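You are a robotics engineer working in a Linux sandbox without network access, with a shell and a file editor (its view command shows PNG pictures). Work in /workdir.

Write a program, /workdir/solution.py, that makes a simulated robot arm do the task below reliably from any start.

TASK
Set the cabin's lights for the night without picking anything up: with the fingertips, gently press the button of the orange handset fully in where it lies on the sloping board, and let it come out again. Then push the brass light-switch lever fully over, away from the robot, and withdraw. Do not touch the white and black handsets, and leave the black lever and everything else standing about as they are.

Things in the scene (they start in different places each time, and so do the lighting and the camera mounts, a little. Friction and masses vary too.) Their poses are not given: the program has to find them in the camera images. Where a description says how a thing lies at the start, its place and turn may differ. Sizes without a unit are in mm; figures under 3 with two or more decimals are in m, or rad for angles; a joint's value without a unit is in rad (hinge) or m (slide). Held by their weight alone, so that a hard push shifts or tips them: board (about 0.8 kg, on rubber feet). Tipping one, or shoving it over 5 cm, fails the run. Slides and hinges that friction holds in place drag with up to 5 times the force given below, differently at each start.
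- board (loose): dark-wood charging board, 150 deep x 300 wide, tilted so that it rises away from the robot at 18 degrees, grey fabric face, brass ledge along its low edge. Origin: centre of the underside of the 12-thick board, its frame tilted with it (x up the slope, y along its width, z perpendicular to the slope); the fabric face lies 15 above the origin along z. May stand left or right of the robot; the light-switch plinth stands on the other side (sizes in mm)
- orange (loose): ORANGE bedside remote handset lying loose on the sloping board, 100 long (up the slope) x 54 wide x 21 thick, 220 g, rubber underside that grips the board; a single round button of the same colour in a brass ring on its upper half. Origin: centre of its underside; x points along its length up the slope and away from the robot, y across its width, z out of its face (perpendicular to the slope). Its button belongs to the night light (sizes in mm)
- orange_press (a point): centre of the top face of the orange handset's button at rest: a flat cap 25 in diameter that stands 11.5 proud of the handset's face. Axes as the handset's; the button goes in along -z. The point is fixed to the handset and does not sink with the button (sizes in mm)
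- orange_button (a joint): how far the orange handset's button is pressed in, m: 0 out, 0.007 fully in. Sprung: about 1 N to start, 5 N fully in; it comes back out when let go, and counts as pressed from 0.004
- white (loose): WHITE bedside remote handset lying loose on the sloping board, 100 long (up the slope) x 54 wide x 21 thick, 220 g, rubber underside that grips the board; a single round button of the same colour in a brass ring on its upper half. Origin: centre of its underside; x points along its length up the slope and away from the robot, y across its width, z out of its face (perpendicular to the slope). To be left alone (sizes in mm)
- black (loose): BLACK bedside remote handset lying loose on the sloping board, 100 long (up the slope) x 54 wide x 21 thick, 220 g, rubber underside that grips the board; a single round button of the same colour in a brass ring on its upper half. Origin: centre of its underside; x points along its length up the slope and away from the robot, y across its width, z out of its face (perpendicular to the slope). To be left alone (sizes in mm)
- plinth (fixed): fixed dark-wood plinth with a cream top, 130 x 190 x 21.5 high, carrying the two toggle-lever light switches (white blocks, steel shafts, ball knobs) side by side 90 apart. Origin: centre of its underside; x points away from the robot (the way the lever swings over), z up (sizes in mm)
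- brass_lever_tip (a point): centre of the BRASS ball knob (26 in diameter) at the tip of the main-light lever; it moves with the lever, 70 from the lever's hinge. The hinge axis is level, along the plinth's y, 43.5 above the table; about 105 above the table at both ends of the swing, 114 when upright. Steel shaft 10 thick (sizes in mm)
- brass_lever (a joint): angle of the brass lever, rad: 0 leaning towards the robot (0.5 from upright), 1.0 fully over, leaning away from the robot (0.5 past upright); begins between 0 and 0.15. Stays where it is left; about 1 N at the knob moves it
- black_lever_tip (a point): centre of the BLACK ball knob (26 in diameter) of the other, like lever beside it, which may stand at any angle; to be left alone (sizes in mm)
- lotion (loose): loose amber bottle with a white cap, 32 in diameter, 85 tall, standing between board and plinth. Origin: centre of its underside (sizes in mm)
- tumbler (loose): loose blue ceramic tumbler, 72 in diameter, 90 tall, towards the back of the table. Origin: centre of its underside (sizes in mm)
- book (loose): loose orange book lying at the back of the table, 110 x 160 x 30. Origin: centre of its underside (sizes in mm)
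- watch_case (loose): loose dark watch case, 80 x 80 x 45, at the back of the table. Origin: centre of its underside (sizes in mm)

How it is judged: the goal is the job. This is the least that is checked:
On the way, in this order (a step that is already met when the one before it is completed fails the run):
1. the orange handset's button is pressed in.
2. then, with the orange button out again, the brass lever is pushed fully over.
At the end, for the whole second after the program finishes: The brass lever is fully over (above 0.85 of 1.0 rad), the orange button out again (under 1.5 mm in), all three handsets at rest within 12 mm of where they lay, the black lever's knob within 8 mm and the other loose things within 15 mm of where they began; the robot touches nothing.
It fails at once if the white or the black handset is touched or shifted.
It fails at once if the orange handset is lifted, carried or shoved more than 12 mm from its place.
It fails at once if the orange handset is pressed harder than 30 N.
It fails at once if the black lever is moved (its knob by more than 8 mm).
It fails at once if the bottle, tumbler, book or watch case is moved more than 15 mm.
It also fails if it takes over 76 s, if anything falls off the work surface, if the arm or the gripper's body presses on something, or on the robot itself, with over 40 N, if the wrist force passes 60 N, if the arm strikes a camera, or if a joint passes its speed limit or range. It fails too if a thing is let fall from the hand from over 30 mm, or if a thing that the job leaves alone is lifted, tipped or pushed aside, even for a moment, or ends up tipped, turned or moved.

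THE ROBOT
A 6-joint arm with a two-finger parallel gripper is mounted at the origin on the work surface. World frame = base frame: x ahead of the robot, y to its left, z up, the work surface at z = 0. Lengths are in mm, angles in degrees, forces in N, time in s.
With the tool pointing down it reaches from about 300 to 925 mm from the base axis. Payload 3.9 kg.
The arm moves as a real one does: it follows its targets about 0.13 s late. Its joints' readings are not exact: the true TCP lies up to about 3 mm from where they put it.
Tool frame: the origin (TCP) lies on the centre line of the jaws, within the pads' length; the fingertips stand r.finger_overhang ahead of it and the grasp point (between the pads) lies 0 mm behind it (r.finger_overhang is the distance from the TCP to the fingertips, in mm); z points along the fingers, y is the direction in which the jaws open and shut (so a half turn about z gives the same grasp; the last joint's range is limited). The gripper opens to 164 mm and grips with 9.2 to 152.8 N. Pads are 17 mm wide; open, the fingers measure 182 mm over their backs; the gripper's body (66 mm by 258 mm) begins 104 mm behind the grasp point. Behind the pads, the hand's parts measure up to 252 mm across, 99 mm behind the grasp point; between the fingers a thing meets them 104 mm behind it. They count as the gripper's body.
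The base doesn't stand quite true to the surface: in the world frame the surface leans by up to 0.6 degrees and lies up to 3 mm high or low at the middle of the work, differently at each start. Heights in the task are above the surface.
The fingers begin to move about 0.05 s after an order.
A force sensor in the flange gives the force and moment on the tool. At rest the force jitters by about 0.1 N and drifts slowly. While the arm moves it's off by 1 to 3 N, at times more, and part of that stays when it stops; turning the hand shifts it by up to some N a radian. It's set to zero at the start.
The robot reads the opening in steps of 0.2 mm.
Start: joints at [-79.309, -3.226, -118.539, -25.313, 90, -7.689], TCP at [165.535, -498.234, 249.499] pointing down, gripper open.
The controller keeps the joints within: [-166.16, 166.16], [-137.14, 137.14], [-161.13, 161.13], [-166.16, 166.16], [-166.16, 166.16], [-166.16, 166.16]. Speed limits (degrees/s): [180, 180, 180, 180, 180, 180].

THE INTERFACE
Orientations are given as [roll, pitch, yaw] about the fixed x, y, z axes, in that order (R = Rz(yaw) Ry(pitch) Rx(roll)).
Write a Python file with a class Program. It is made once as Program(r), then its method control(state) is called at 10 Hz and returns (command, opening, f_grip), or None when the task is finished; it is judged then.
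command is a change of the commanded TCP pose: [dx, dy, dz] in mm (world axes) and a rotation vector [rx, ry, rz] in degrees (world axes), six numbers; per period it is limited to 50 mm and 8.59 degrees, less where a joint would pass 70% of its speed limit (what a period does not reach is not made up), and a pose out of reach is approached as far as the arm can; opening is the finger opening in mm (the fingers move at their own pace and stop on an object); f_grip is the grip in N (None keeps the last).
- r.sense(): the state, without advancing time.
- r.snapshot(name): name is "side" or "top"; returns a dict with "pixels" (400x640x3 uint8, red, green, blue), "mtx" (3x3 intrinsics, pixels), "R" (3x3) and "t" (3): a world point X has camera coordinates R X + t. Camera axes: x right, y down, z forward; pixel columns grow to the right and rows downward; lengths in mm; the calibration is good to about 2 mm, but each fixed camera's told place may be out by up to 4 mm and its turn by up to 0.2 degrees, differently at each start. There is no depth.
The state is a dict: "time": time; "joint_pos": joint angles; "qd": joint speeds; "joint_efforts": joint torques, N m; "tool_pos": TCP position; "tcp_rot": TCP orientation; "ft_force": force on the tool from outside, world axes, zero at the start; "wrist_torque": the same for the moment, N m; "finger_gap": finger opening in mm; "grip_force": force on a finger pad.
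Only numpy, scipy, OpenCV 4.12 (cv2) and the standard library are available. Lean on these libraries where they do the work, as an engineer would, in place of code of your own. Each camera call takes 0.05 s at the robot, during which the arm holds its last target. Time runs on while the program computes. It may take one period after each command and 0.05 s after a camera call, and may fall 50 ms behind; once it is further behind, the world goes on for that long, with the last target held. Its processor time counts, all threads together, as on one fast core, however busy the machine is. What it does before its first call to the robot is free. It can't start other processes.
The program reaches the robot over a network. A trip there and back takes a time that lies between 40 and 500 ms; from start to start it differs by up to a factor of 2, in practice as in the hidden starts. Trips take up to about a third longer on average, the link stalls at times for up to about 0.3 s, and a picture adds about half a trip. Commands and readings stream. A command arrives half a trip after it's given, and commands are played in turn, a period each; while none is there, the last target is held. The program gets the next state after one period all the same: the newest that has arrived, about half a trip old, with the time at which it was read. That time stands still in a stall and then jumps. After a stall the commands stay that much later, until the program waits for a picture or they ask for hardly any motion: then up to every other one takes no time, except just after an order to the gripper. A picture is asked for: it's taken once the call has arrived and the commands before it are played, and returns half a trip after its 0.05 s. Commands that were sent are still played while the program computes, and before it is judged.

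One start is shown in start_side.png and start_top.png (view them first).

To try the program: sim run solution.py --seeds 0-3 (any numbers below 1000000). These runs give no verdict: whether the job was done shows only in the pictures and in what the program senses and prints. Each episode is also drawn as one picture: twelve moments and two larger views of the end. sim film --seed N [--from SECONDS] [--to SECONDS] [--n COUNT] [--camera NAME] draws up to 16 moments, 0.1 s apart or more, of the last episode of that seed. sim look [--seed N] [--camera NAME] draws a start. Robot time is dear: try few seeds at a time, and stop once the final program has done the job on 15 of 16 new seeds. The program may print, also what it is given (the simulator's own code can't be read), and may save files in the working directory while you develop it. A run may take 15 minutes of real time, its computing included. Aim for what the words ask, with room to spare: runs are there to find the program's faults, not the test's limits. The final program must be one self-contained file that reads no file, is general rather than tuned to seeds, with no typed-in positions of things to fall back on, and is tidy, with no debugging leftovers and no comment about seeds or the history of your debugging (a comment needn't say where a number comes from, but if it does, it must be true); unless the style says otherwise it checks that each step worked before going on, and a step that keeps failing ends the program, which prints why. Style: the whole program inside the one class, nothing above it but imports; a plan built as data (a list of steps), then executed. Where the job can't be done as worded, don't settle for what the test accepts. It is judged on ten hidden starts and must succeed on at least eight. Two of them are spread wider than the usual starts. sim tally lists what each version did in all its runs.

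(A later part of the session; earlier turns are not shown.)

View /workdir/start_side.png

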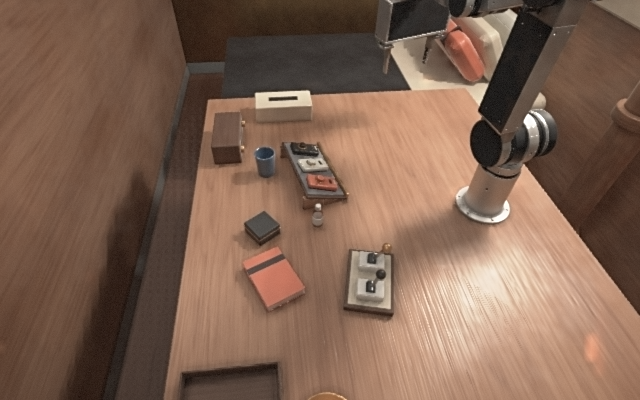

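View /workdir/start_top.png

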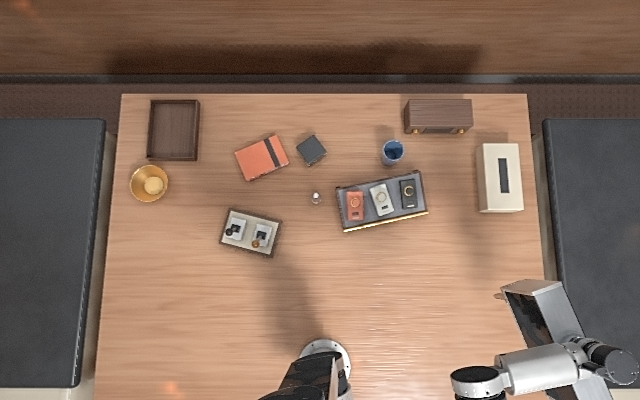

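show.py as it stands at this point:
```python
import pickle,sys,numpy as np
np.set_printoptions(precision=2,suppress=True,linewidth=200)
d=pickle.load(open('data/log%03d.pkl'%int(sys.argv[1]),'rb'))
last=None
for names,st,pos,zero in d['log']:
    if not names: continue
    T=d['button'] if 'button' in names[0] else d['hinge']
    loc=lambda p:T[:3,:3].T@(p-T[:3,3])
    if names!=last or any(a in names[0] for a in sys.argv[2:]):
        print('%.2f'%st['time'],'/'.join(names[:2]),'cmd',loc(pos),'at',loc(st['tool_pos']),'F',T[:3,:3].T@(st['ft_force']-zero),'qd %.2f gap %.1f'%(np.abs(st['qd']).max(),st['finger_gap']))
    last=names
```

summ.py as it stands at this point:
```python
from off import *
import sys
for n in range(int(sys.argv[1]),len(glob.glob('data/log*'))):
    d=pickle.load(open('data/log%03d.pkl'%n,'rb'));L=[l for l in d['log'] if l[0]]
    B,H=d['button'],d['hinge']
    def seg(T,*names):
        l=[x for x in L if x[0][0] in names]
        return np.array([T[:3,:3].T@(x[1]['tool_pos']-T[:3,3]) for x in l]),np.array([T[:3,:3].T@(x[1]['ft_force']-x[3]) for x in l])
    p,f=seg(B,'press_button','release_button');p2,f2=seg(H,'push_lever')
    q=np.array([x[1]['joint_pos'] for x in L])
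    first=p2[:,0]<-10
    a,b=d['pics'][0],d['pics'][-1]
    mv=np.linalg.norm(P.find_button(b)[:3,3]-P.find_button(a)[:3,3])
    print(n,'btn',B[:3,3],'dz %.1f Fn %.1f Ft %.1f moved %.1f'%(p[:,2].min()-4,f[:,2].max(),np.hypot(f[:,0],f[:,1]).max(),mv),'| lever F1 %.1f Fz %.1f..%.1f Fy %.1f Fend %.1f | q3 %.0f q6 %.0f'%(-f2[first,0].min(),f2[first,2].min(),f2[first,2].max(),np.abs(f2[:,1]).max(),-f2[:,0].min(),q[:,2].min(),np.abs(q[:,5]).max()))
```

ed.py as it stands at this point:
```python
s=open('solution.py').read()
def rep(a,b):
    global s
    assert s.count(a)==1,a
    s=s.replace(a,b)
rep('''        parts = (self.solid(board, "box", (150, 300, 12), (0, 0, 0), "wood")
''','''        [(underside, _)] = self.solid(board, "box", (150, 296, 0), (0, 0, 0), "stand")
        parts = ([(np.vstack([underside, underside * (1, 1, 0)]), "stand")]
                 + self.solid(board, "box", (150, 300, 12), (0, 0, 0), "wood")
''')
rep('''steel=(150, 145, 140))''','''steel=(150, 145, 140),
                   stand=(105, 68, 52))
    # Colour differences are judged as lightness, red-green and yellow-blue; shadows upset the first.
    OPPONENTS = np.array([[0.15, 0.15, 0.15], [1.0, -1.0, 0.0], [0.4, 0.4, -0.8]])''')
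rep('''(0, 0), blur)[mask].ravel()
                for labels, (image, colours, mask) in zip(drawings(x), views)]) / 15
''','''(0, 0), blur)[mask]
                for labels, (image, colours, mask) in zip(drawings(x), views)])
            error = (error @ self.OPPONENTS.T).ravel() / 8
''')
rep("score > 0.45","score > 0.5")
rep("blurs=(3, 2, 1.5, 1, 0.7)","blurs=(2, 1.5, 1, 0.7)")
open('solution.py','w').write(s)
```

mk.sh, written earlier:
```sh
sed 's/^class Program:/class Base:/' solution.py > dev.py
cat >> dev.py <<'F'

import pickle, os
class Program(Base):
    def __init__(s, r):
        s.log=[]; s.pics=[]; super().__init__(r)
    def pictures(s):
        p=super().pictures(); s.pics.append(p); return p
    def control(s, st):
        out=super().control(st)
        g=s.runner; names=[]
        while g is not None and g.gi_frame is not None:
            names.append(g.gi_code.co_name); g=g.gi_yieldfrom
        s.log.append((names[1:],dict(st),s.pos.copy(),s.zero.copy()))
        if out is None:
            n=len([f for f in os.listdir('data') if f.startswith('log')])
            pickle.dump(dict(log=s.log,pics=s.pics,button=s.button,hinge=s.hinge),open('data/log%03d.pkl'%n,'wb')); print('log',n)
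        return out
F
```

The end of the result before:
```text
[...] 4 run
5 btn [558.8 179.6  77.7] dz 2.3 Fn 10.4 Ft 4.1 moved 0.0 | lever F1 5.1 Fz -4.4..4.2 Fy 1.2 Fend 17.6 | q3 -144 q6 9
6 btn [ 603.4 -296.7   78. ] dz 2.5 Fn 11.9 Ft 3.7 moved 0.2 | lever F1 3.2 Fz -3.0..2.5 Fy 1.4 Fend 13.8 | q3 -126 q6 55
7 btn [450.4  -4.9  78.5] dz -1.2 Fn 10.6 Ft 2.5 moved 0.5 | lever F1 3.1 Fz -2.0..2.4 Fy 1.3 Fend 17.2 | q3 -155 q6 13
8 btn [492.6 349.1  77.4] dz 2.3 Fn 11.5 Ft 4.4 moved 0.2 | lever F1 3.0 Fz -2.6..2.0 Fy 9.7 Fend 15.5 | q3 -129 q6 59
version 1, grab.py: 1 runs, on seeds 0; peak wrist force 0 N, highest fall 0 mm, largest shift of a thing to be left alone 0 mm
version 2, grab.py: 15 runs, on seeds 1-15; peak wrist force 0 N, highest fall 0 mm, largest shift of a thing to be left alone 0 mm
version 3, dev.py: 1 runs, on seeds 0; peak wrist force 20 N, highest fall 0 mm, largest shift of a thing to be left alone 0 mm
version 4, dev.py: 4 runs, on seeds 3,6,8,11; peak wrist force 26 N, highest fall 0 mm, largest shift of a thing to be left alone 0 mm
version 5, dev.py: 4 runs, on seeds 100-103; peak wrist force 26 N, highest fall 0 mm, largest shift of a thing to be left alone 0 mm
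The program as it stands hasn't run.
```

```bash
cd /workdir; python3 - <<'E'
import pickle,numpy as np
np.set_printoptions(precision=1,suppress=True)
for n in range(9):
    L=[l for l in pickle.load(open('data/log%03d.pkl'%n,'rb'))['log'] if l[0]]
    o={}
    for names,st,pos,z in L: o[names[0]]=max(o.get(names[0],0),round(float(np.linalg.norm(st['ft_force'])),1))
    print(n,o)
E
python3 show.py 8 push | awk 'NR%3==0' | cut -c1-120 | tail -42; sim film --seed 100 --from 33 --to 37 --n 4 --camera top
```

```text
0 {'survey': 0.1, 'go_to_button': 9.2, 'press_button': 24.8, 'release_button': 25.0, 'go_to_lever': 9.2, 'push_lever': 22.0, 'withdraw': 16.9, 'confirm_lever': 0.5}
1 {'survey': 0.3, 'go_to_button': 5.7, 'press_button': 9.9, 'release_button': 12.1, 'go_to_lever': 3.7, 'push_lever': 13.6, 'withdraw': 23.6, 'confirm_lever': 0.5}
2 {'survey': 0.2, 'go_to_button': 3.7, 'press_button': 10.3, 'release_button': 13.6, 'go_to_lever': 5.7, 'push_lever': 23.3, 'withdraw': 27.6, 'confirm_lever': 0.4}
3 {'survey': 0.3, 'go_to_button': 3.5, 'press_button': 11.3, 'release_button': 14.0, 'go_to_lever': 3.3, 'push_lever': 23.1, 'withdraw': 26.1, 'confirm_lever': 0.5}
4 {'survey': 0.4, 'go_to_button': 8.5, 'press_button': 8.7, 'release_button': 9.4, 'go_to_lever': 9.2, 'push_lever': 17.9, 'withdraw': 20.4, 'confirm_lever': 0.3}
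5 {'survey': 0.3, 'go_to_button': 2.6, 'press_button': 8.6, 'release_button': 11.0, 'go_to_lever': 2.6, 'push_lever': 24.5, 'withdraw': 24.6, 'confirm_lever': 0.5}
6 {'survey': 0, 'go_to_button': 6.6, 'press_button': 10.0, 'release_button': 13.2, 'go_to_lever': 8.5, 'push_lever': 21.1, 'withdraw': 29.3, 'confirm_lever': 0.6}
7 {'survey': 0.2, 'go_to_button': 4.4, 'press_button': 9.6, 'release_button': 12.0, 'go_to_lever': 5.3, 'push_lever': 24.3, 'withdraw': 23.2, 'confirm_lever': 1.0}
8 {'survey': 0.4, 'go_to_button': 4.9, 'press_button': 10.6, 'release_button': 12.9, 'go_to_lever': 5.8, 'push_lever': 24.0, 'withdraw': 25.7, 'confirm_lever': 0.7}
7.21 go_to_button/travel cmd [ 25.56  -1.77 165.84] at [ 49.49 -21.74 164.1 ] F [1.27 2.52 0.72] qd 14.75 gap 8.0
9.28 go_to_button/tare cmd [ 0. -0. 27.] at [ 0.46 -0.25 27.63] F [1.39 2.67 1.55] qd 0.14 gap 8.0
17.44 release_button/move cmd [ 0.41 -0.32  6.44] at [ 0.4  -0.26  6.38] F [-2.25 -2.08  9.36] qd 0.19 gap 8.0
19.11 release_button/move cmd [ 0.41 -0.32 12.4 ] at [ 0.25 -0.68 11.74] F [ 0.45 -0.63  1.44] qd 0.15 gap 8.0
20.47 release_button/move cmd [ 0.41 -0.32 20.47] at [ 0.34 -0.4  15.78] F [-0.19 -0.16 -0.7 ] qd 0.11 gap 8.0
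24.70 go_to_lever/travel cmd [-63.62  -0.   180.5 ] at [-30.69  26.64 186.59] F [ 1.36  0.56 -1.2 ] qd 24.13 gap 8.0
26.89 go_to_lever/tare cmd [-63.62   0.    53.68] at [-63.57  -0.12  53.78] F [ 1.27  1.49 -1.08] qd 0.15 gap 8.0
27.38 push_lever cmd [-59.45   0.    53.68] at [-63.66  -0.06  53.61] F [0.16 0.32 0.11] qd 0.04 gap 8.0
27.65 push_lever cmd [-56.69  -0.    53.68] at [-63.71   0.02  53.36] F [0.05 0.2  0.28] qd 0.50 gap 8.0
27.98 push_lever cmd [-52.96  -0.    54.15] at [-59.5   -0.02  53.43] F [-0.49 -0.43 -0.03] qd 1.58 gap 8.0
28.28 push_lever cmd [-49.36   0.    56.68] at [-56.36  -0.03  53.61] F [-0.86 -0.03 -0.12] qd 0.84 gap 8.0
28.57 push_lever cmd [-45.7   -0.    59.25] at [-52.7    0.01  54.35] F [-0.65 -0.19 -0.56] qd 2.11 gap 8.0
28.89 push_lever cmd [-42.27   0.    61.67] at [-49.27   0.22  56.18] F [-1.53 -0.27 -1.59] qd 1.98 gap 8.0
29.18 push_lever cmd [-38.54  -0.    64.3 ] at [-45.54   0.06  59.24] F [-1.16  1.13 -2.56] qd 2.14 gap 8.0
29.50 push_lever cmd [-34.7   -0.    67.01] at [-41.7   -0.03  62.06] F [-1.46  0.72 -2.13] qd 2.00 gap 8.0
29.78 push_lever cmd [-31.25   0.    68.3 ] at [-38.14  -0.03  64.56] F [-1.61  0.09 -2.  ] qd 2.18 gap 8.0
30.07 push_lever cmd [-27.49   0.    69.4 ] at [-34.49  -0.01  67.02] F [-1.48  0.66 -2.  ] qd 1.56 gap 8.0
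30.40 push_lever cmd [-23.51   0.    70.56] at [-30.47  -0.12  69.11] F [-1.68  0.63 -1.51] qd 1.74 gap 8.0
30.69 push_lever cmd [-19.77  -0.    70.84] at [-26.77  -0.21  69.97] F [-2.96  1.41  1.75] qd 1.62 gap 8.0
30.99 push_lever cmd [-16.35  -0.    70.6 ] at [-22.92  -0.14  70.84] F [-2.99  0.51  1.78] qd 1.69 gap 8.0
31.30 push_lever cmd [-12.5    0.    70.32] at [-19.5   -0.03  70.79] F [-2.57 -0.13  1.46] qd 0.97 gap 8.0
31.59 push_lever cmd [-8.8   0.   70.06] at [-15.79   0.06  70.48] F [-2.63  0.43  2.  ] qd 1.40 gap 8.0
31.89 push_lever cmd [-5.16 -0.   68.94] at [-12.16   0.04  70.23] F [-2.3   0.67  1.11] qd 1.20 gap 8.0
32.18 push_lever cmd [-1.36 -0.   67.51] at [-8.36  0.02 69.91] F [-2.31  0.34  0.81] qd 1.41 gap 8.0
32.49 push_lever cmd [ 2.2  -0.   66.17] at [-4.8   0.24 68.5 ] F [-2.5  -0.32  1.12] qd 1.37 gap 8.0
32.80 push_lever cmd [ 5.36  0.   64.99] at [-0.82  0.15 67.13] F [-2.16  1.09  0.78] qd 1.41 gap 8.0
33.06 push_lever cmd [ 7.44  0.   64.21] at [ 2.27  0.06 66.07] F [-2.32  0.59  1.25] qd 1.40 gap 8.0
33.41 push_lever cmd [ 9.18 -0.   63.56] at [ 5.81 -0.   64.78] F [-2.21  0.56  1.28] qd 1.12 gap 8.0
33.70 push_lever cmd [10.61  0.   63.02] at [ 7.83  0.03 63.97] F [-2.04  0.8   1.57] qd 0.64 gap 8.0
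34.00 push_lever cmd [11.49  0.   62.69] at [ 9.41  0.03 63.37] F [-1.83  0.68  1.13] qd 0.64 gap 8.0
34.30 push_lever cmd [12.1   0.   62.46] at [10.75 -0.01 62.94] F [-1.98  0.04  1.61] qd 0.34 gap 8.0
34.60 push_lever cmd [12.7  -0.   62.24] at [11.57 -0.03 62.64] F [-1.65  0.39  1.34] qd 0.28 gap 8.0
34.89 push_lever cmd [13.3  -0.   62.01] at [12.17 -0.02 62.39] F [-2.1   0.37  1.45] qd 0.23 gap 8.0
35.20 push_lever cmd [13.9   0.   61.79] at [12.79 -0.01 62.17] F [-1.67  0.3   1.56] qd 0.20 gap 8.0
35.49 push_lever cmd [14.5  -0.   61.56] at [13.34 -0.03 61.93] F [-1.46  0.4   1.53] qd 0.26 gap 8.0
35.80 push_lever cmd [15.1  -0.   61.34] at [13.99  0.05 61.65] F [-1.64  0.56  1.1 ] qd 0.17 gap 8.0
36.09 push_lever cmd [15.7   0.   61.11] at [14.55 -0.05 61.53] F [-2.91  0.87  2.17] qd 0.25 gap 8.0
36.40 push_lever cmd [16.3  0.  61. ] at [14.77 -0.17 61.32] F [-7.68  4.16  7.29] qd 0.20 gap 8.0
36.66 push_lever/move cmd [10.5  0.  61. ] at [14.91 -0.34 61.22] F [-11.88   7.03  12.15] qd 0.26 gap 8.0
36.96 withdraw/move cmd [ 4.5   0.   64.78] at [15.09 -0.48 61.18] F [-16.61  10.43  16.4 ] qd 0.14 gap 8.0
39.99 withdraw/travel cmd [-366.77  -70.68  205.51] at [-291.25  -76.75  205.69] F [-2.51 -3.23 -0.58] qd 30.56 gap 8.0
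picture: /workdir/pics/part_2_100.png
```

```bash
cd /workdir; sed -n 1,300p solution.py; awk 'length>110' solution.py
```

```text
import itertools

import cv2
import numpy as np
from scipy.spatial.transform import Rotation


class Program:
    """Press the orange handset's button, then push the brass lever over.

    The board and the plinth are found by drawing simple solid models of them and fitting
    the drawings to both cameras. Both contacts are made by feel. Units: mm, degrees, N, s.
    """

    class Failed(Exception):
        """A step did not have its effect."""

    PERIOD = 0.1
    TRIES = 2
    GAP, GRIP = 8.0, 20.0           # the nearly shut fingers act as one broad tip
    PAD_WIDTH = 17.0
    CRUISE_Z = 230.0                # TCP height that clears everything on the table

    # The arm's lengths, fitted to its joint and TCP readings.
    SHOULDER_Z, SIDE_OFFSET, WRIST_LINK, TOOL_LENGTH = 273.5, 70.2, 222.7, 294.3
    ELBOW_ROOM = 175.0              # shoulder to joint 4, with the elbow 5 degrees off its limit

    SLOPE = 18.0
    BOARD_Z = 28.0                  # height of the board's origin
    BUTTON = (12.0, 0.0, 32.5)      # centre of the cap, in the handset's frame
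    STROKE = 7.0
    STANDOFF = 16.0                 # the feeling starts this far above the cap
    PRESS_FORCE = 7.0               # more than the spring alone can give

    LEVER_Y = (-45.0, 45.0)
    HINGE_Z, LEVER_LENGTH, KNOB_RADIUS = 43.5, 70.0, 13.0
    SWING = np.degrees(0.5)         # to either side of upright
    KNOB_AHEAD = 18.0               # from the TCP to the centre of the knob it is pushing
    RUN_UP = 15.0                   # the push starts this far short of the knob
    STOP_FORCE, JAM_FORCE = 10.0, 25.0

    FINE = 4                        # drawings are supersampled by this factor
    COLOURS = dict(table=(172, 125, 98), wood=(62, 45, 38), fabric=(118, 116, 122),
                   brass=(205, 165, 95), orange=(228, 125, 95), white=(215, 213, 205),
                   black=(68, 66, 64), cream=(200, 190, 168), steel=(150, 145, 140),
                   stand=(105, 68, 52))
    # Colour differences are judged as lightness, red-green and yellow-blue; shadows upset the first.
    OPPONENTS = np.array([[0.15, 0.15, 0.15], [1.0, -1.0, 0.0], [0.4, 0.4, -0.8]])

    def __init__(self, r):
        cv2.setNumThreads(1)
        self.r = r
        self.shapes = self.unit_shapes()
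        self.state = r.sense()
        self.pos, self.rot = self.measured_pose()       # the commanded pose
        self.home = self.measured_pose()
        self.zero = np.zeros(3)                         # force reading with nothing touched
        self.button = self.cap = None                   # the cap's frame; the TCP on touching it
        self.hinge = self.lever_angle = None            # the brass lever's frame and lean
        self.runner = self.execute(self.plan())

    def control(self, state):
        self.state = state
        command = next(self.runner, None)
        return None if command is None else (command, self.GAP, self.GRIP)

    # ------------------------------------------------------------------ the plan

    def plan(self):
        """Each step: its name, its actions, and the actions that precede another try."""
        return [
            ("find the button and the lever", [self.survey], []),
            ("press the orange button",
             [self.go_to_button, self.press_button, self.release_button],
             [self.withdraw, self.survey]),
            ("push the brass lever over",
             [self.go_to_lever, self.push_lever, self.withdraw, self.confirm_lever],
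             [self.withdraw, self.survey]),
        ]

    def execute(self, plan):
        for name, actions, recovery in plan:
            for attempt in range(self.TRIES):
                try:
                    for action in (recovery if attempt else []) + actions:
                        yield from action()
                    break
                except self.Failed as why:
                    print(f"Could not {name}: {why}.")
            else:
                print(f"Giving up after {self.TRIES} tries.")
                try:
                    yield from self.withdraw()
                except self.Failed as why:
                    print(f"Could not withdraw: {why}.")
                return
        print("Done: button pressed and out again, brass lever over.")

    def require(self, condition, why):
        if not condition:
            raise self.Failed(why)

    # ------------------------------------------------------------------ actions

    def survey(self):
        cameras = self.pictures()
        self.button = self.find_button(cameras)
        self.hinge, self.lever_angle = self.find_lever(cameras)
        yield from self.wait(0.2)

    def go_to_button(self):
        """Come square to the cap, or as nearly so as the elbow allows close to the base."""
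        normal = self.button[:3, 2]
        for relief in np.linspace(0, self.SLOPE, 10):
            # Out of square, the fingers' upper edge leads: it is moved towards the cap's centre.
            tip = self.button @ self.frame(-self.PAD_WIDTH / 2 * relief / self.SLOPE, 0, 0, 0, relief)
            touch, rot = tip[:3, 3] + tip[:3, 2] * self.r.finger_overhang, self.tool_facing(tip)
            if self.elbow_room(touch, rot) > self.ELBOW_ROOM:
                break
        start = touch + normal * self.STANDOFF
        yield from self.travel(start + normal * 60, rot)
        yield from self.move(start, rot, speed=80)
        yield from self.settle()
        yield from self.tare()

    def press_button(self):
        """Feel down through the spring's stroke, ever more slowly, until the button bottoms."""
        inward, start = -self.button[:3, 2], self.pos.copy()
        depth, sprung = 0.0, []
        for _ in range(220):
            reached, force = self.along(start, inward)
            if force > self.PRESS_FORCE:
                break
            if force > 1.5:
                sprung.append(reached)
            # The lead over the last reading bounds the overshoot, even if the link stalls.
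            pace, lead = (np.interp(force, (1.5, 4), ends) for ends in ((0.45, 0.08), (2.2, 0.8)))
            depth = max(depth, min(depth + pace, reached + lead))
            self.require(depth < 2 * self.STANDOFF + self.STROKE, "nothing was felt")
            yield self.command(start + inward * depth, self.rot)
        else:
            raise self.Failed("the button never bottomed")
        give = reached - min(sprung, default=reached)
        print(f"Button: bottomed at {force:.1f} N after giving way for {give:.1f} mm.")
        self.require(give > 3, "the fingers met something that is not sprung")
        self.cap = start + inward * (reached - self.STROKE)
        yield from self.wait(0.2)

    def release_button(self):
        """The button is out if its spring still bears on the fingers near the top of the stroke."""
        inward = -self.button[:3, 2]
        yield from self.move(self.cap + inward * 1.4, self.rot, speed=10)
        yield from self.settle()
        bearing = yield from self.mean_force()
        yield from self.move(self.cap - inward * 2.5, self.rot, speed=8)
        yield from self.settle()
        free = yield from self.mean_force()
        spring = (free - bearing) @ inward
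        print(f"Button: follows the fingers out with {spring:.1f} N.")
        self.require(spring > 0.4, "the button did not come out again")
        yield from self.move(self.cap - inward * 50, self.rot, speed=100)

    def go_to_lever(self):
        rot = self.tool_facing(self.hinge)
        start = self.lever_path(self.knob_x(self.lever_angle) - self.RUN_UP)
        yield from self.travel(start + [0, 0, 70], rot)
        yield from self.move(start, rot, speed=70)
        yield from self.settle()
        yield from self.tare()

    def push_lever(self):
        """Lead the knob through its arc, creeping at the end until the lever meets its stop."""
        ahead, origin = self.hinge[:3, 0], self.lever_path(0)
        end = self.knob_x(self.SWING)
        x = (self.pos - origin) @ ahead
        for _ in range(220):
            reached, force = self.along(origin, ahead)
            near_end = reached > end - 10
            if force > (self.STOP_FORCE if near_end else self.JAM_FORCE):
                break
            pace, lead = (np.interp(x, (end - 12, end - 4), ends) for ends in ((1.4, 0.2), (7, 3)))
            x = max(x, min(x + pace, reached + lead))
            self.require(x < end + 16, "the lever's stop was not felt")
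            yield self.command(self.lever_path(x), self.rot)
        else:
            raise self.Failed("the fingers made no headway")
        print(f"Lever: stopped {reached - end:+.1f} mm from the expected end at {force:.1f} N.")
        yield from self.move(self.pos - ahead * 12, self.rot, speed=40)
        self.require(near_end, "the lever stopped short")

    def withdraw(self):
        back = -self.rot.as_matrix()[:, 2]
        yield from self.move(self.pos + back * max(self.CRUISE_Z - self.pos[2], 0), self.rot, speed=150)
        yield from self.travel(*self.home)
        yield from self.settle()

    def confirm_lever(self):
        _, angle = self.find_lever(self.pictures())
        seen = np.radians(angle + self.SWING)
        print(f"Lever: seen at {seen:.2f} rad.")
        self.require(seen > 0.88, f"it stands at only {seen:.2f} rad")
        yield from self.wait(0.1)

    def knob_x(self, angle):
        return self.LEVER_LENGTH * np.sin(np.radians(angle))

    def lever_path(self, x):
        """TCP position at which the fingers' edges touch the knob when it is x past the hinge.

        Up to the top of the arc the fingertips rise faster than the ball's surface does,
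        so that the pads' friction helps the lever along instead of jamming it.
        """
        rise_from = self.knob_x(self.lever_angle) - 5
        tip_z = np.interp(max(x, rise_from), (-38, -16, -4, 10, 34), (41, 56.5, 60, 59, 50))
        tcp = (x - self.KNOB_AHEAD, 0, tip_z + self.r.finger_overhang, 1)
        return (self.hinge @ tcp)[:3]

    # ------------------------------------------------------------------ motion and feel

    def measured_pose(self):
        return (np.array(self.state["tool_pos"], float),
                Rotation.from_euler("xyz", self.state["tcp_rot"], degrees=True))

    @staticmethod
    def tool_facing(frame):
        """Fingers along the frame's -z, jaws along its y."""
        return Rotation.from_matrix(frame[:3, :3] @ np.diag([1, -1, -1]))

    def elbow_room(self, pos, rot):
        """Distance from the shoulder to joint 4 at a TCP pose: the less, the tighter the elbow."""
        axis = rot.as_matrix()[:, 2]
        wrist = pos - axis * self.TOOL_LENGTH
        turn = np.arctan2(wrist[1], wrist[0]) - np.arcsin(self.SIDE_OFFSET / np.hypot(*wrist[:2]))
        side = np.array([-np.sin(turn), np.cos(turn), 0])
        link = np.cross(axis, side)
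        joint = wrist - side * self.SIDE_OFFSET - link / np.linalg.norm(link) * self.WRIST_LINK
        return np.linalg.norm(joint - (0, 0, self.SHOULDER_Z))

    def along(self, origin, direction):
        """How far the TCP is along a direction, and the force that resists it."""
        return ((self.state["tool_pos"] - origin) @ direction,
                (self.zero - self.state["ft_force"]) @ direction)

    def command(self, pos, rot):
        change = np.r_[pos - self.pos, (rot * self.rot.inv()).as_rotvec(degrees=True)]
        self.pos, self.rot = np.array(pos), rot
        return change

    def wait(self, seconds):
        for _ in range(round(seconds / self.PERIOD)):
            yield np.zeros(6)

    def follow(self, path, rot, seconds):
        """Run along path(0..1) while turning to rot, easing in and out."""
        start, turn = self.rot, (rot * self.rot.inv()).as_rotvec()
        periods = int(np.ceil(max(seconds, np.degrees(np.linalg.norm(turn)) / 45) / self.PERIOD))
        for i in range(1, periods + 1):
            share = (1 - np.cos(np.pi * i / periods)) / 2
            yield self.command(path(share), Rotation.from_rotvec(turn * share) * start)

    def move(self, goal, rot, speed):
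        start = self.pos.copy()
        yield from self.follow(lambda s: start + (goal - start) * s, rot,
                               np.linalg.norm(goal - start) / speed)

    def travel(self, goal, rot):
        """Rise to the cruising height, swing round the base, and come down on the goal."""
        top = max(self.CRUISE_Z, self.pos[2], goal[2])
        yield from self.move(np.r_[self.pos[:2], top], self.rot, speed=150)
        a, b = (complex(*p[:2]) for p in (self.pos, goal))

        def spiral(share):
            point = a * (b / a) ** share
            return np.array([point.real, point.imag, top])

        length = abs(np.log(b / a)) * max(abs(a), abs(b))
        yield from self.follow(spiral, rot, length / 270)
        yield from self.move(goal, rot, speed=150)

    def settle(self):
        """Wait until the readings show the arm at rest on its target."""
        still = 0
        for _ in range(30):
            yield np.zeros(6)
            pos, rot = self.measured_pose()
            there = (np.linalg.norm(pos - self.pos) < 2
                     and np.degrees((rot * self.rot.inv()).magnitude()) < 1)
            still = still + 1 if there and np.abs(self.state["qd"]).max() < 0.5 else 0
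            if still == 2:
                return
        self.pos, self.rot = pos, rot
        raise self.Failed("the arm did not reach its target")

    def mean_force(self):
        readings = []
        for _ in range(3):
            yield np.zeros(6)
            readings.append(self.state["ft_force"])
        return np.mean(readings, axis=0)
```

```bash
cd /workdir; sh mk.sh; cp dev.py f1.py; cp dev.py f2.py
cat >> f1.py <<'E'
    ELBOW_ROOM=1e4
    n=0
    def find_button(s,c):
        s.n+=1; b=super().find_button(c)
        return b@s.frame(-36,0,0) if s.n==1 else b
E
cat >> f2.py <<'E'
    n=0
    def find_lever(s,c):
        s.n+=1; h,a=super().find_lever(c)
        return (h@s.frame(0,-38,0) if s.n==1 else h),a
E
sim run f1.py --seeds 2; sim run f2.py --seeds 10; python3 summ.py 9
```

```text
seed 2: ran (55.07 s, 3.75 s of it while the program computed)
  peaks (forces smoothed over 0.04 s; joint_speed as a share of its limit): {'wrist_N': 24.68, 'joint_speed': 0.25}
  printed:
    Button: bottomed at 13.4 N after giving way for 0.4 mm.
    Could not press the orange button: the fingers met something that is not sprung.
    Button: bottomed at 7.7 N after giving way for 6.2 mm.
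    Button: follows the fingers out with 2.0 N.
    Lever: stopped -2.3 mm from the expected end at 11.3 N.
    Lever: seen at 1.00 rad.
    Done: button pressed and out again, brass lever over.
    log 9
seed 2 drawn, picture: /workdir/pics/film_26_2.png
1 run
seed 10: ran (67.84 s, 3.92 s of it while the program computed)
  peaks (forces smoothed over 0.04 s; joint_speed as a share of its limit): {'wrist_N': 17.04, 'joint_speed': 0.23}
  printed:
    Button: bottomed at 7.0 N after giving way for 5.4 mm.
    Button: follows the fingers out with 1.7 N.
    Could not push the brass lever over: the lever's stop was not felt.
    Lever: stopped -1.3 mm from the expected end at 10.0 N.
    Lever: seen at 1.00 rad.
    Done: button pressed and out again, brass lever over.
    log 10
seed 10 drawn, picture: /workdir/pics/film_27_10.png
1 run
9 btn [570.2 175.7  78.5] dz 0.2 Fn 9.9 Ft 2.2 moved 0.6 | lever F1 5.2 Fz -3.4..4.3 Fy 1.3 Fend 17.6 | q3 -139 q6 8
10 btn [614.3 288.3  78.2] dz 3.6 Fn 10.2 Ft 4.7 moved 0.4 | lever F1 2.5 Fz -1.9..1.6 Fy 3.9 Fend 12.8 | q3 -136 q6 56
```

```bash
cd /workdir; sim run solution.py --seeds 2000-2007 | grep -v printed
```

```text
seed 2000: ran (40.17 s, 2.03 s of it while the program computed)
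  peaks (forces smoothed over 0.04 s; joint_speed as a share of its limit): {'wrist_N': 25.63, 'joint_speed': 0.28}
    Button: bottomed at 8.0 N after giving way for 5.7 mm.
    Button: follows the fingers out with 2.1 N.
    Lever: stopped -2.0 mm from the expected end at 12.3 N.
    Lever: seen at 0.99 rad.
    Done: button pressed and out again, brass lever over.
seed 2001: ran (40.05 s, 2.31 s of it while the program computed)
  peaks (forces smoothed over 0.04 s; joint_speed as a share of its limit): {'wrist_N': 23.56, 'joint_speed': 0.25}
    Button: bottomed at 7.0 N after giving way for 5.7 mm.
    Button: follows the fingers out with 1.4 N.
    Lever: stopped -2.1 mm from the expected end at 10.6 N.
    Lever: seen at 1.00 rad.
    Done: button pressed and out again, brass lever over.
seed 2002: ran (41.68 s, 2.39 s of it while the program computed)
  peaks (forces smoothed over 0.04 s; joint_speed as a share of its limit): {'wrist_N': 23.97, 'joint_speed': 0.26}
    Button: bottomed at 7.0 N after giving way for 5.5 mm.
    Button: follows the fingers out with 2.3 N.
    Lever: stopped -0.3 mm from the expected end at 11.6 N.
    Lever: seen at 1.00 rad.
    Done: button pressed and out again, brass lever over.
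seed 2003: ran (43.39 s, 2.38 s of it while the program computed)
  peaks (forces smoothed over 0.04 s; joint_speed as a share of its limit): {'wrist_N': 27.49, 'joint_speed': 0.23}
    Button: bottomed at 7.3 N after giving way for 5.6 mm.
    Button: follows the fingers out with 1.7 N.
    Lever: stopped -2.2 mm from the expected end at 10.0 N.
    Lever: seen at 0.99 rad.
    Done: button pressed and out again, brass lever over.
seed 2004: ran (42.23 s, 2.13 s of it while the program computed)
  peaks (forces smoothed over 0.04 s; joint_speed as a share of its limit): {'wrist_N': 28.87, 'joint_speed': 0.26}
    Button: bottomed at 8.3 N after giving way for 6.2 mm.
    Button: follows the fingers out with 1.8 N.
    Lever: stopped -0.3 mm from the expected end at 12.2 N.
    Lever: seen at 1.00 rad.
    Done: button pressed and out again, brass lever over.
seed 2005: ran (41.18 s, 2.33 s of it while the program computed)
  peaks (forces smoothed over 0.04 s; joint_speed as a share of its limit): {'wrist_N': 25.48, 'joint_speed': 0.25}
    Button: bottomed at 8.2 N after giving way for 5.9 mm.
    Button: follows the fingers out with 1.9 N.
    Lever: stopped -0.0 mm from the expected end at 10.7 N.
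    Lever: seen at 0.98 rad.
    Done: button pressed and out again, brass lever over.
seed 2006: ran (39.49 s, 2.33 s of it while the program computed)
  peaks (forces smoothed over 0.04 s; joint_speed as a share of its limit): {'wrist_N': 25.4, 'joint_speed': 0.38}
    Button: bottomed at 7.2 N after giving way for 6.3 mm.
    Button: follows the fingers out with 2.1 N.
    Lever: stopped -3.8 mm from the expected end at 10.8 N.
    Lever: seen at 0.99 rad.
    Done: button pressed and out again, brass lever over.
seed 2007: ran (40.15 s, 2.01 s of it while the program computed)
  peaks (forces smoothed over 0.04 s; joint_speed as a share of its limit): {'wrist_N': 16.9, 'joint_speed': 0.58}
    Button: bottomed at 7.5 N after giving way for 5.7 mm.
    Button: follows the fingers out with 2.1 N.
    Lever: stopped +0.1 mm from the expected end at 11.2 N.
    Lever: seen at 1.01 rad.
    Done: button pressed and out again, brass lever over.
seed 2000 drawn, picture: /workdir/pics/film_35_2000.png
seed 2001 drawn, picture: /workdir/pics/film_35_2001.png
seed 2002 drawn, picture: /workdir/pics/film_35_2002.png
seed 2003 drawn, picture: /workdir/pics/film_35_2003.png
seed 2004 drawn, picture: /workdir/pics/film_35_2004.png
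seed 2005 drawn, picture: /workdir/pics/film_35_2005.png
seed 2006 drawn, picture: /workdir/pics/film_35_2006.png
seed 2007 drawn, picture: /workdir/pics/film_35_2007.png
8 run
```

View /workdir/pics/film_35_2007.png

```bash
cd /workdir; python3 - <<'E'
import pickle,numpy as np
for n in range(11):
    L=[l for l in pickle.load(open('data/log%03d.pkl'%n,'rb'))['log'] if l[0]]
    i=max(range(len(L)),key=lambda i:np.abs(L[i][1]['qd']).max())
    print(n,L[i][0],L[i][1]['qd'].round(),L[i][1]['tool_pos'].round(),L[i][1]['joint_pos'][2].round())
E
```

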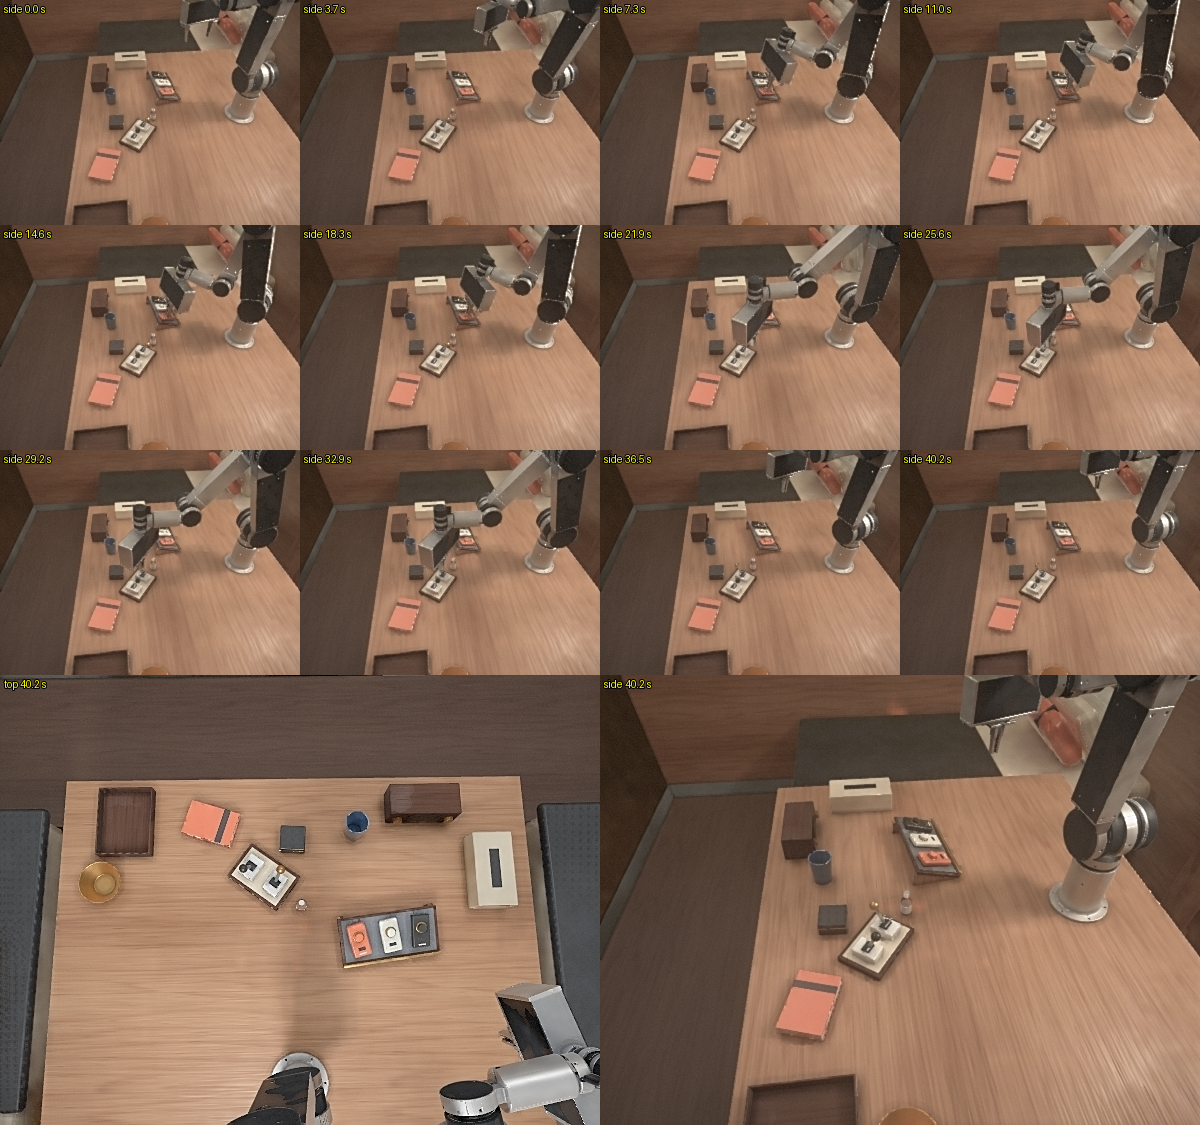

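```text
0 ['go_to_lever', 'travel', 'follow'] [-49. -18.  -3.  25.  11. -40.] [484.  44. 230.] -136.0
1 ['go_to_button', 'move', 'follow'] [ -0.  36. -20. -55.   0.  -0.] [457. 221. 206.] -141.0
2 ['go_to_lever', 'travel', 'follow'] [-40.   9.  26.  31.  10. -53.] [611. -70. 231.] -119.0
3 ['go_to_lever', 'travel', 'follow'] [ -0. -45.  21.  65.   0.   0.] [ 404. -218.  174.] -151.0
4 ['go_to_button', 'move', 'follow'] [  0.  39. -23. -61.  -0.  -0.] [365. 250. 192.] -150.0
5 ['go_to_button', 'move', 'follow'] [ -0.  33. -17. -49.  -0.  -0.] [533. 178. 208.] -136.0
6 ['go_to_lever', 'travel', 'follow'] [ 40.  -7.   0.  18. -14.  59.] [607. -74. 230.] -118.0
7 ['go_to_lever', 'travel', 'follow'] [  0. -36.  23.  59.  -0.   0.] [430.  -6. 181.] -148.0
8 ['go_to_lever', 'travel', 'follow'] [-45.  -1.   6.  15.  10. -60.] [583.  12. 229.] -123.0
9 ['go_to_button', 'travel', 'follow'] [45.  0.  0. -0.  0.  6.] [ 463. -254.  250.] -118.0
10 ['go_to_lever', 'travel', 'follow'] [-37.  -9.   1.  23.   2. -42.] [595.  -0. 229.] -122.0
```

```bash
cd /workdir; cat > ed.py <<'E'
s=open('solution.py').read()
def rep(a,b,n=1):
    global s
    assert s.count(a)==n,a
    s=s.replace(a,b)
rep('''        yield from self.move(goal, rot, speed=150)
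''','''        yield from self.move(goal, rot, speed=150)
        yield from self.settle()
''')
rep("speed=150","speed=90",3)
rep("speed=100","speed=70")
rep("rot, speed=80)","rot, speed=70)")
rep('''        yield from self.travel(*self.home)
        yield from self.settle()
''','''        yield from self.travel(*self.home)
''')
i=s.index("    def settle");j=s.index("    def mean_force")
s=s[:i]+'''    def settle(self, corrections=1):
        """Wait until the readings show the arm at rest on its target; make up any motion it lost."""
        goal, still = (self.pos, self.rot), 0
        for _ in range(25):
            yield np.zeros(6)
            pos, rot = self.measured_pose()
            there = (np.linalg.norm(pos - self.pos) < 2
                     and np.degrees((rot * self.rot.inv()).magnitude()) < 1)
            still = still + 1 if there and np.abs(self.state["qd"]).max() < 0.5 else 0
            if still == 2:
                return
        self.pos, self.rot = pos, rot
        self.require(corrections, "the arm did not reach its target")
        yield from self.move(*goal, speed=40)
        yield from self.settle(corrections - 1)

'''+s[j:]
open('solution.py','w').write(s)
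E
python3 ed.py; sim run solution.py --seeds 3000-3007 | grep -v -e printed -e drawn
```

```text
seed 3000: ran (43.42 s, 2.27 s of it while the program computed)
  peaks (forces smoothed over 0.04 s; joint_speed as a share of its limit): {'wrist_N': 22.61, 'joint_speed': 0.25}
    Button: bottomed at 7.5 N after giving way for 6.0 mm.
    Button: follows the fingers out with 2.2 N.
    Lever: stopped -2.7 mm from the expected end at 10.7 N.
    Lever: seen at 1.00 rad.
    Done: button pressed and out again, brass lever over.
seed 3001: ran (41.03 s, 2.12 s of it while the program computed)
  peaks (forces smoothed over 0.04 s; joint_speed as a share of its limit): {'wrist_N': 23.0, 'joint_speed': 0.26}
    Button: bottomed at 7.7 N after giving way for 6.6 mm.
    Button: follows the fingers out with 1.8 N.
    Lever: stopped -1.2 mm from the expected end at 12.8 N.
    Lever: seen at 0.99 rad.
    Done: button pressed and out again, brass lever over.
seed 3002: ran (44.14 s, 2.44 s of it while the program computed)
  peaks (forces smoothed over 0.04 s; joint_speed as a share of its limit): {'wrist_N': 20.65, 'joint_speed': 0.22}
    Button: bottomed at 7.2 N after giving way for 5.8 mm.
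    Button: follows the fingers out with 1.3 N.
    Lever: stopped -0.2 mm from the expected end at 10.4 N.
    Lever: seen at 0.98 rad.
    Done: button pressed and out again, brass lever over.
seed 3003: ran (41.88 s, 2.52 s of it while the program computed)
  peaks (forces smoothed over 0.04 s; joint_speed as a share of its limit): {'wrist_N': 19.31, 'joint_speed': 0.24}
    Button: bottomed at 7.9 N after giving way for 5.6 mm.
    Button: follows the fingers out with 1.7 N.
    Lever: stopped -1.9 mm from the expected end at 11.0 N.
    Lever: seen at 1.00 rad.
    Done: button pressed and out again, brass lever over.
seed 3004: ran (43.97 s, 2.36 s of it while the program computed)
  peaks (forces smoothed over 0.04 s; joint_speed as a share of its limit): {'wrist_N': 27.48, 'joint_speed': 0.26}
    Button: bottomed at 7.7 N after giving way for 7.0 mm.
    Button: follows the fingers out with 1.6 N.
    Lever: stopped -1.7 mm from the expected end at 12.1 N.
    Lever: seen at 1.00 rad.
    Done: button pressed and out again, brass lever over.
seed 3005: ran (42.8 s, 2.23 s of it while the program computed)
  peaks (forces smoothed over 0.04 s; joint_speed as a share of its limit): {'wrist_N': 19.79, 'joint_speed': 0.26}
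    Button: bottomed at 7.2 N after giving way for 5.9 mm.
    Button: follows the fingers out with 1.6 N.
    Lever: stopped -0.6 mm from the expected end at 10.3 N.
    Lever: seen at 1.00 rad.
    Done: button pressed and out again, brass lever over.
seed 3006: ran (44.52 s, 2.08 s of it while the program computed)
  peaks (forces smoothed over 0.04 s; joint_speed as a share of its limit): {'wrist_N': 19.5, 'joint_speed': 0.38}
    Button: bottomed at 7.6 N after giving way for 5.5 mm.
    Button: follows the fingers out with 1.8 N.
    Lever: stopped +2.0 mm from the expected end at 10.7 N.
    Lever: seen at 1.00 rad.
    Done: button pressed and out again, brass lever over.
seed 3007: ran (42.02 s, 1.89 s of it while the program computed)
  peaks (forces smoothed over 0.04 s; joint_speed as a share of its limit): {'wrist_N': 20.03, 'joint_speed': 0.27}
    Button: bottomed at 7.1 N after giving way for 6.2 mm.
    Button: follows the fingers out with 1.6 N.
    Lever: stopped -2.2 mm from the expected end at 11.0 N.
    Lever: seen at 0.99 rad.
    Done: button pressed and out again, brass lever over.
8 run
```

```bash
cd /workdir; sim run solution.py --seeds 3008-3015 | grep -v -e printed -e drawn; sim tally; python3 - <<'E'
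import cv2,glob,numpy as np
t=[cv2.resize(cv2.imread(glob.glob(f'pics/film_*_{s}.png')[0])[790:1010,130:480],None,fx=1.4,fy=1.4,interpolation=cv2.INTER_CUBIC) for s in range(3000,3016)]
cv2.imwrite('pics/a.png',np.vstack([np.hstack(t[i:i+4]) for i in range(0,16,4)]))
E
```

View /workdir/pics/a.png

```text
seed 3008: ran (43.49 s, 2.46 s of it while the program computed)
  peaks (forces smoothed over 0.04 s; joint_speed as a share of its limit): {'wrist_N': 27.26, 'joint_speed': 0.25}
    Button: bottomed at 7.6 N after giving way for 5.2 mm.
    Button: follows the fingers out with 1.6 N.
    Lever: stopped -2.9 mm from the expected end at 10.9 N.
    Lever: seen at 1.00 rad.
    Done: button pressed and out again, brass lever over.
seed 3009: ran (43.69 s, 2.23 s of it while the program computed)
  peaks (forces smoothed over 0.04 s; joint_speed as a share of its limit): {'wrist_N': 17.29, 'joint_speed': 0.27}
    Button: bottomed at 7.8 N after giving way for 5.4 mm.
    Button: follows the fingers out with 1.6 N.
    Lever: stopped +0.4 mm from the expected end at 10.5 N.
    Lever: seen at 1.00 rad.
    Done: button pressed and out again, brass lever over.
seed 3010: ran (41.42 s, 2.25 s of it while the program computed)
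  peaks (forces smoothed over 0.04 s; joint_speed as a share of its limit): {'wrist_N': 22.09, 'joint_speed': 0.27}
    Button: bottomed at 7.9 N after giving way for 6.9 mm.
    Button: follows the fingers out with 2.2 N.
    Lever: stopped -0.8 mm from the expected end at 10.2 N.
    Lever: seen at 1.01 rad.
    Done: button pressed and out again, brass lever over.
seed 3011: ran (46.78 s, 2.6 s of it while the program computed)
  peaks (forces smoothed over 0.04 s; joint_speed as a share of its limit): {'wrist_N': 18.83, 'joint_speed': 0.43}
    Button: bottomed at 7.7 N after giving way for 5.8 mm.
    Button: follows the fingers out with 1.9 N.
    Lever: stopped -0.9 mm from the expected end at 10.4 N.
    Lever: seen at 0.98 rad.
    Done: button pressed and out again, brass lever over.
seed 3012: ran (42.99 s, 2.08 s of it while the program computed)
  peaks (forces smoothed over 0.04 s; joint_speed as a share of its limit): {'wrist_N': 23.24, 'joint_speed': 0.25}
    Button: bottomed at 7.2 N after giving way for 5.8 mm.
    Button: follows the fingers out with 1.8 N.
    Lever: stopped +1.1 mm from the expected end at 12.7 N.
    Lever: seen at 0.99 rad.
    Done: button pressed and out again, brass lever over.
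seed 3013: ran (45.37 s, 2.12 s of it while the program computed)
  peaks (forces smoothed over 0.04 s; joint_speed as a share of its limit): {'wrist_N': 27.37, 'joint_speed': 0.25}
    Button: bottomed at 7.1 N after giving way for 6.6 mm.
    Button: follows the fingers out with 1.7 N.
    Lever: stopped -1.0 mm from the expected end at 10.2 N.
    Lever: seen at 1.01 rad.
    Done: button pressed and out again, brass lever over.
seed 3014: ran (44.58 s, 2.18 s of it while the program computed)
  peaks (forces smoothed over 0.04 s; joint_speed as a share of its limit): {'wrist_N': 22.66, 'joint_speed': 0.25}
    Button: bottomed at 7.0 N after giving way for 4.3 mm.
    Button: follows the fingers out with 2.3 N.
    Lever: stopped +0.8 mm from the expected end at 12.0 N.
    Lever: seen at 0.99 rad.
    Done: button pressed and out again, brass lever over.
seed 3015: ran (45.6 s, 2.19 s of it while the program computed)
  peaks (forces smoothed over 0.04 s; joint_speed as a share of its limit): {'wrist_N': 25.06, 'joint_speed': 0.24}
    Button: bottomed at 7.4 N after giving way for 6.6 mm.
    Button: follows the fingers out with 1.7 N.
    Lever: stopped +0.3 mm from the expected end at 12.2 N.
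    Lever: seen at 0.99 rad.
    Done: button pressed and out again, brass lever over.
8 run
version 1, grab.py: 1 runs, on seeds 0; peak wrist force 0 N, highest fall 0 mm, largest shift of a thing to be left alone 0 mm
version 2, grab.py: 15 runs, on seeds 1-15; peak wrist force 0 N, highest fall 0 mm, largest shift of a thing to be left alone 0 mm
version 3, dev.py: 1 runs, on seeds 0; peak wrist force 20 N, highest fall 0 mm, largest shift of a thing to be left alone 0 mm
version 4, dev.py: 4 runs, on seeds 3,6,8,11; peak wrist force 26 N, highest fall 0 mm, largest shift of a thing to be left alone 0 mm
version 5, dev.py: 4 runs, on seeds 100-103; peak wrist force 26 N, highest fall 0 mm, largest shift of a thing to be left alone 0 mm
version 6, f1.py: 1 runs, on seeds 2; peak wrist force 25 N, highest fall 0 mm, largest shift of a thing to be left alone 1 mm
version 7, f2.py: 1 runs, on seeds 10; peak wrist force 17 N, highest fall 0 mm, largest shift of a thing to be left alone 0 mm
version 8, solution.py: 8 runs, on seeds 2000-2007; peak wrist force 29 N, highest fall 0 mm, largest shift of a thing to be left alone 1 mm
version 9, solution.py as it stands: 16 runs, on seeds 3000-3015; peak wrist force 28 N, highest fall 0 mm, largest shift of a thing to be left alone 1 mm
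```

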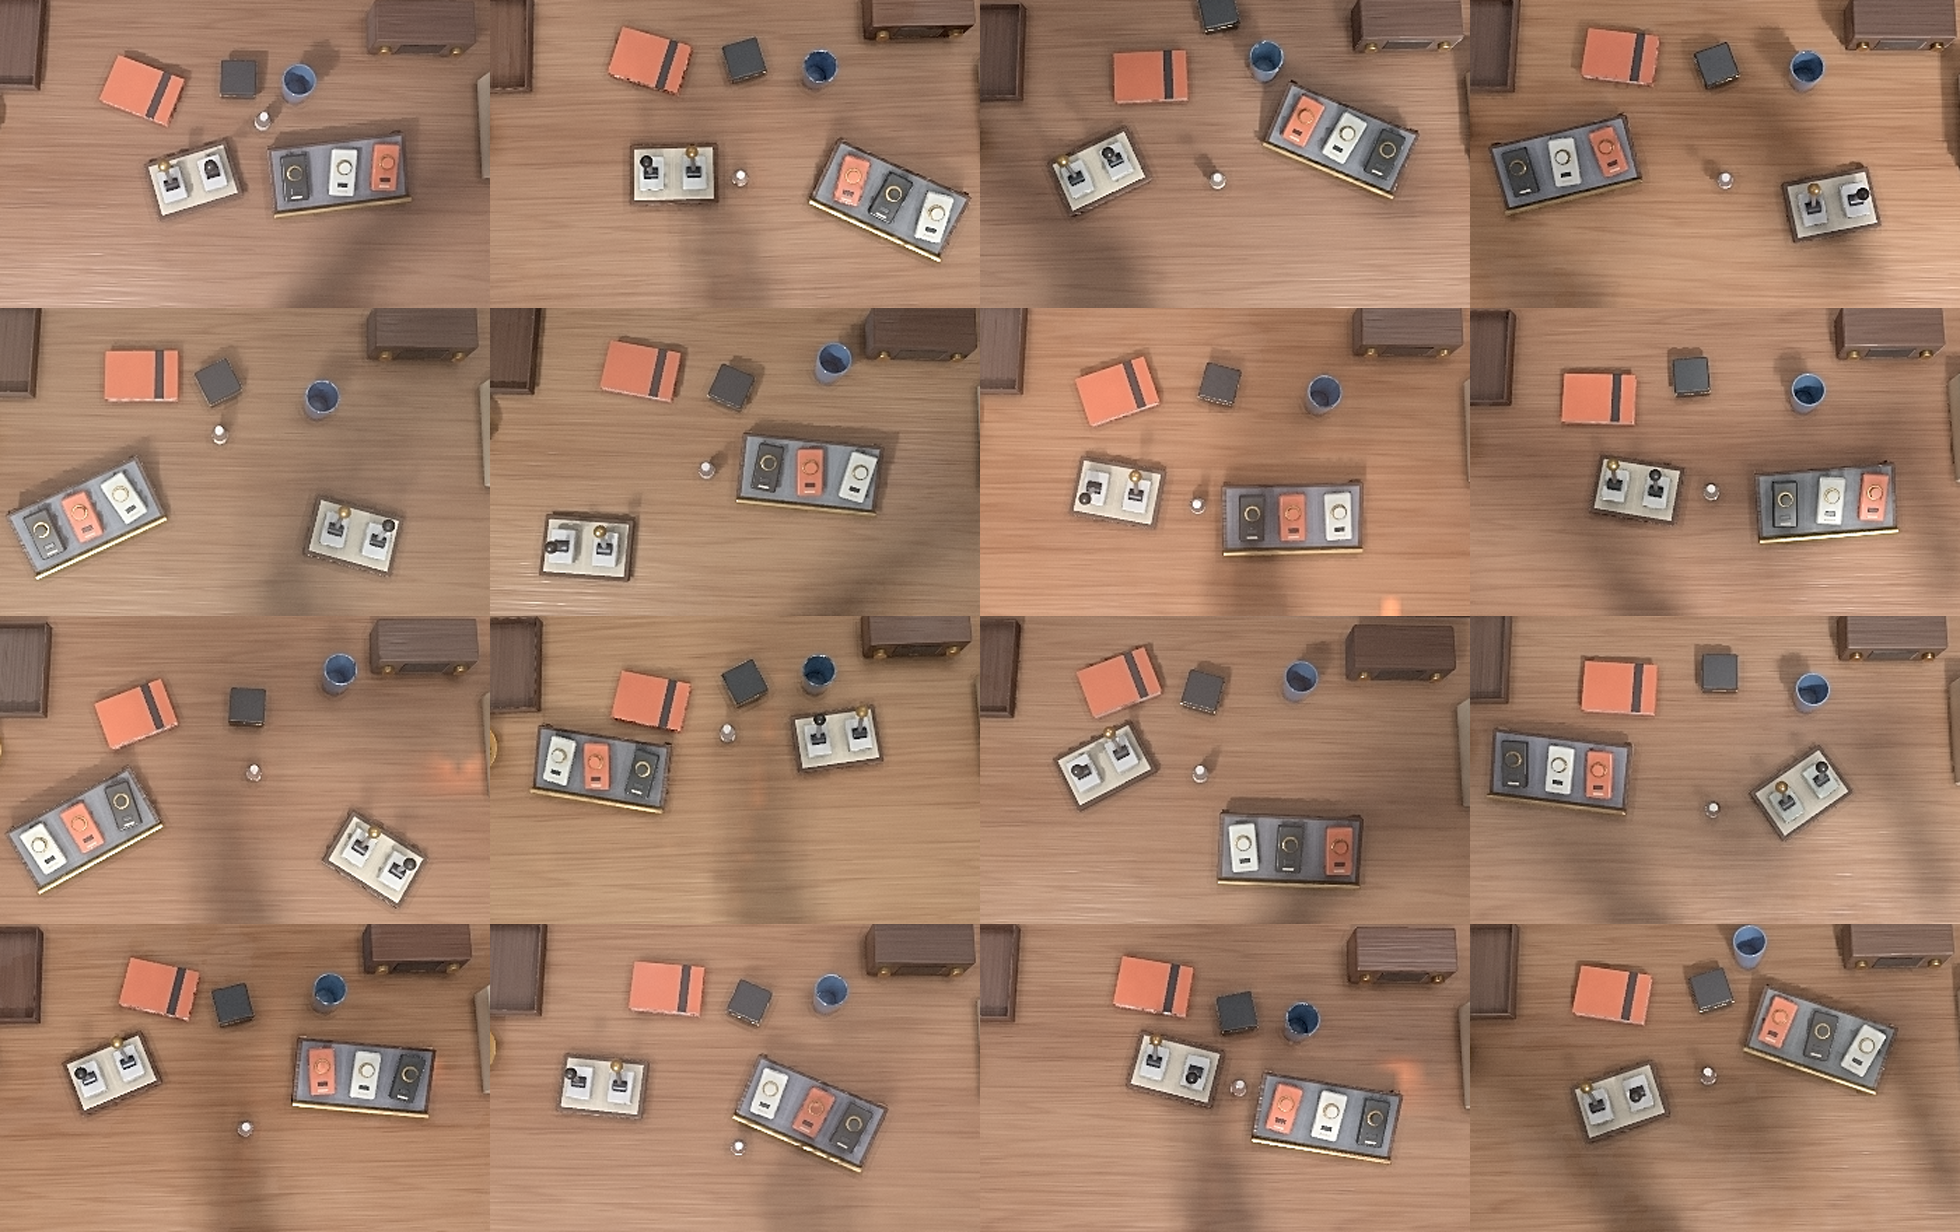

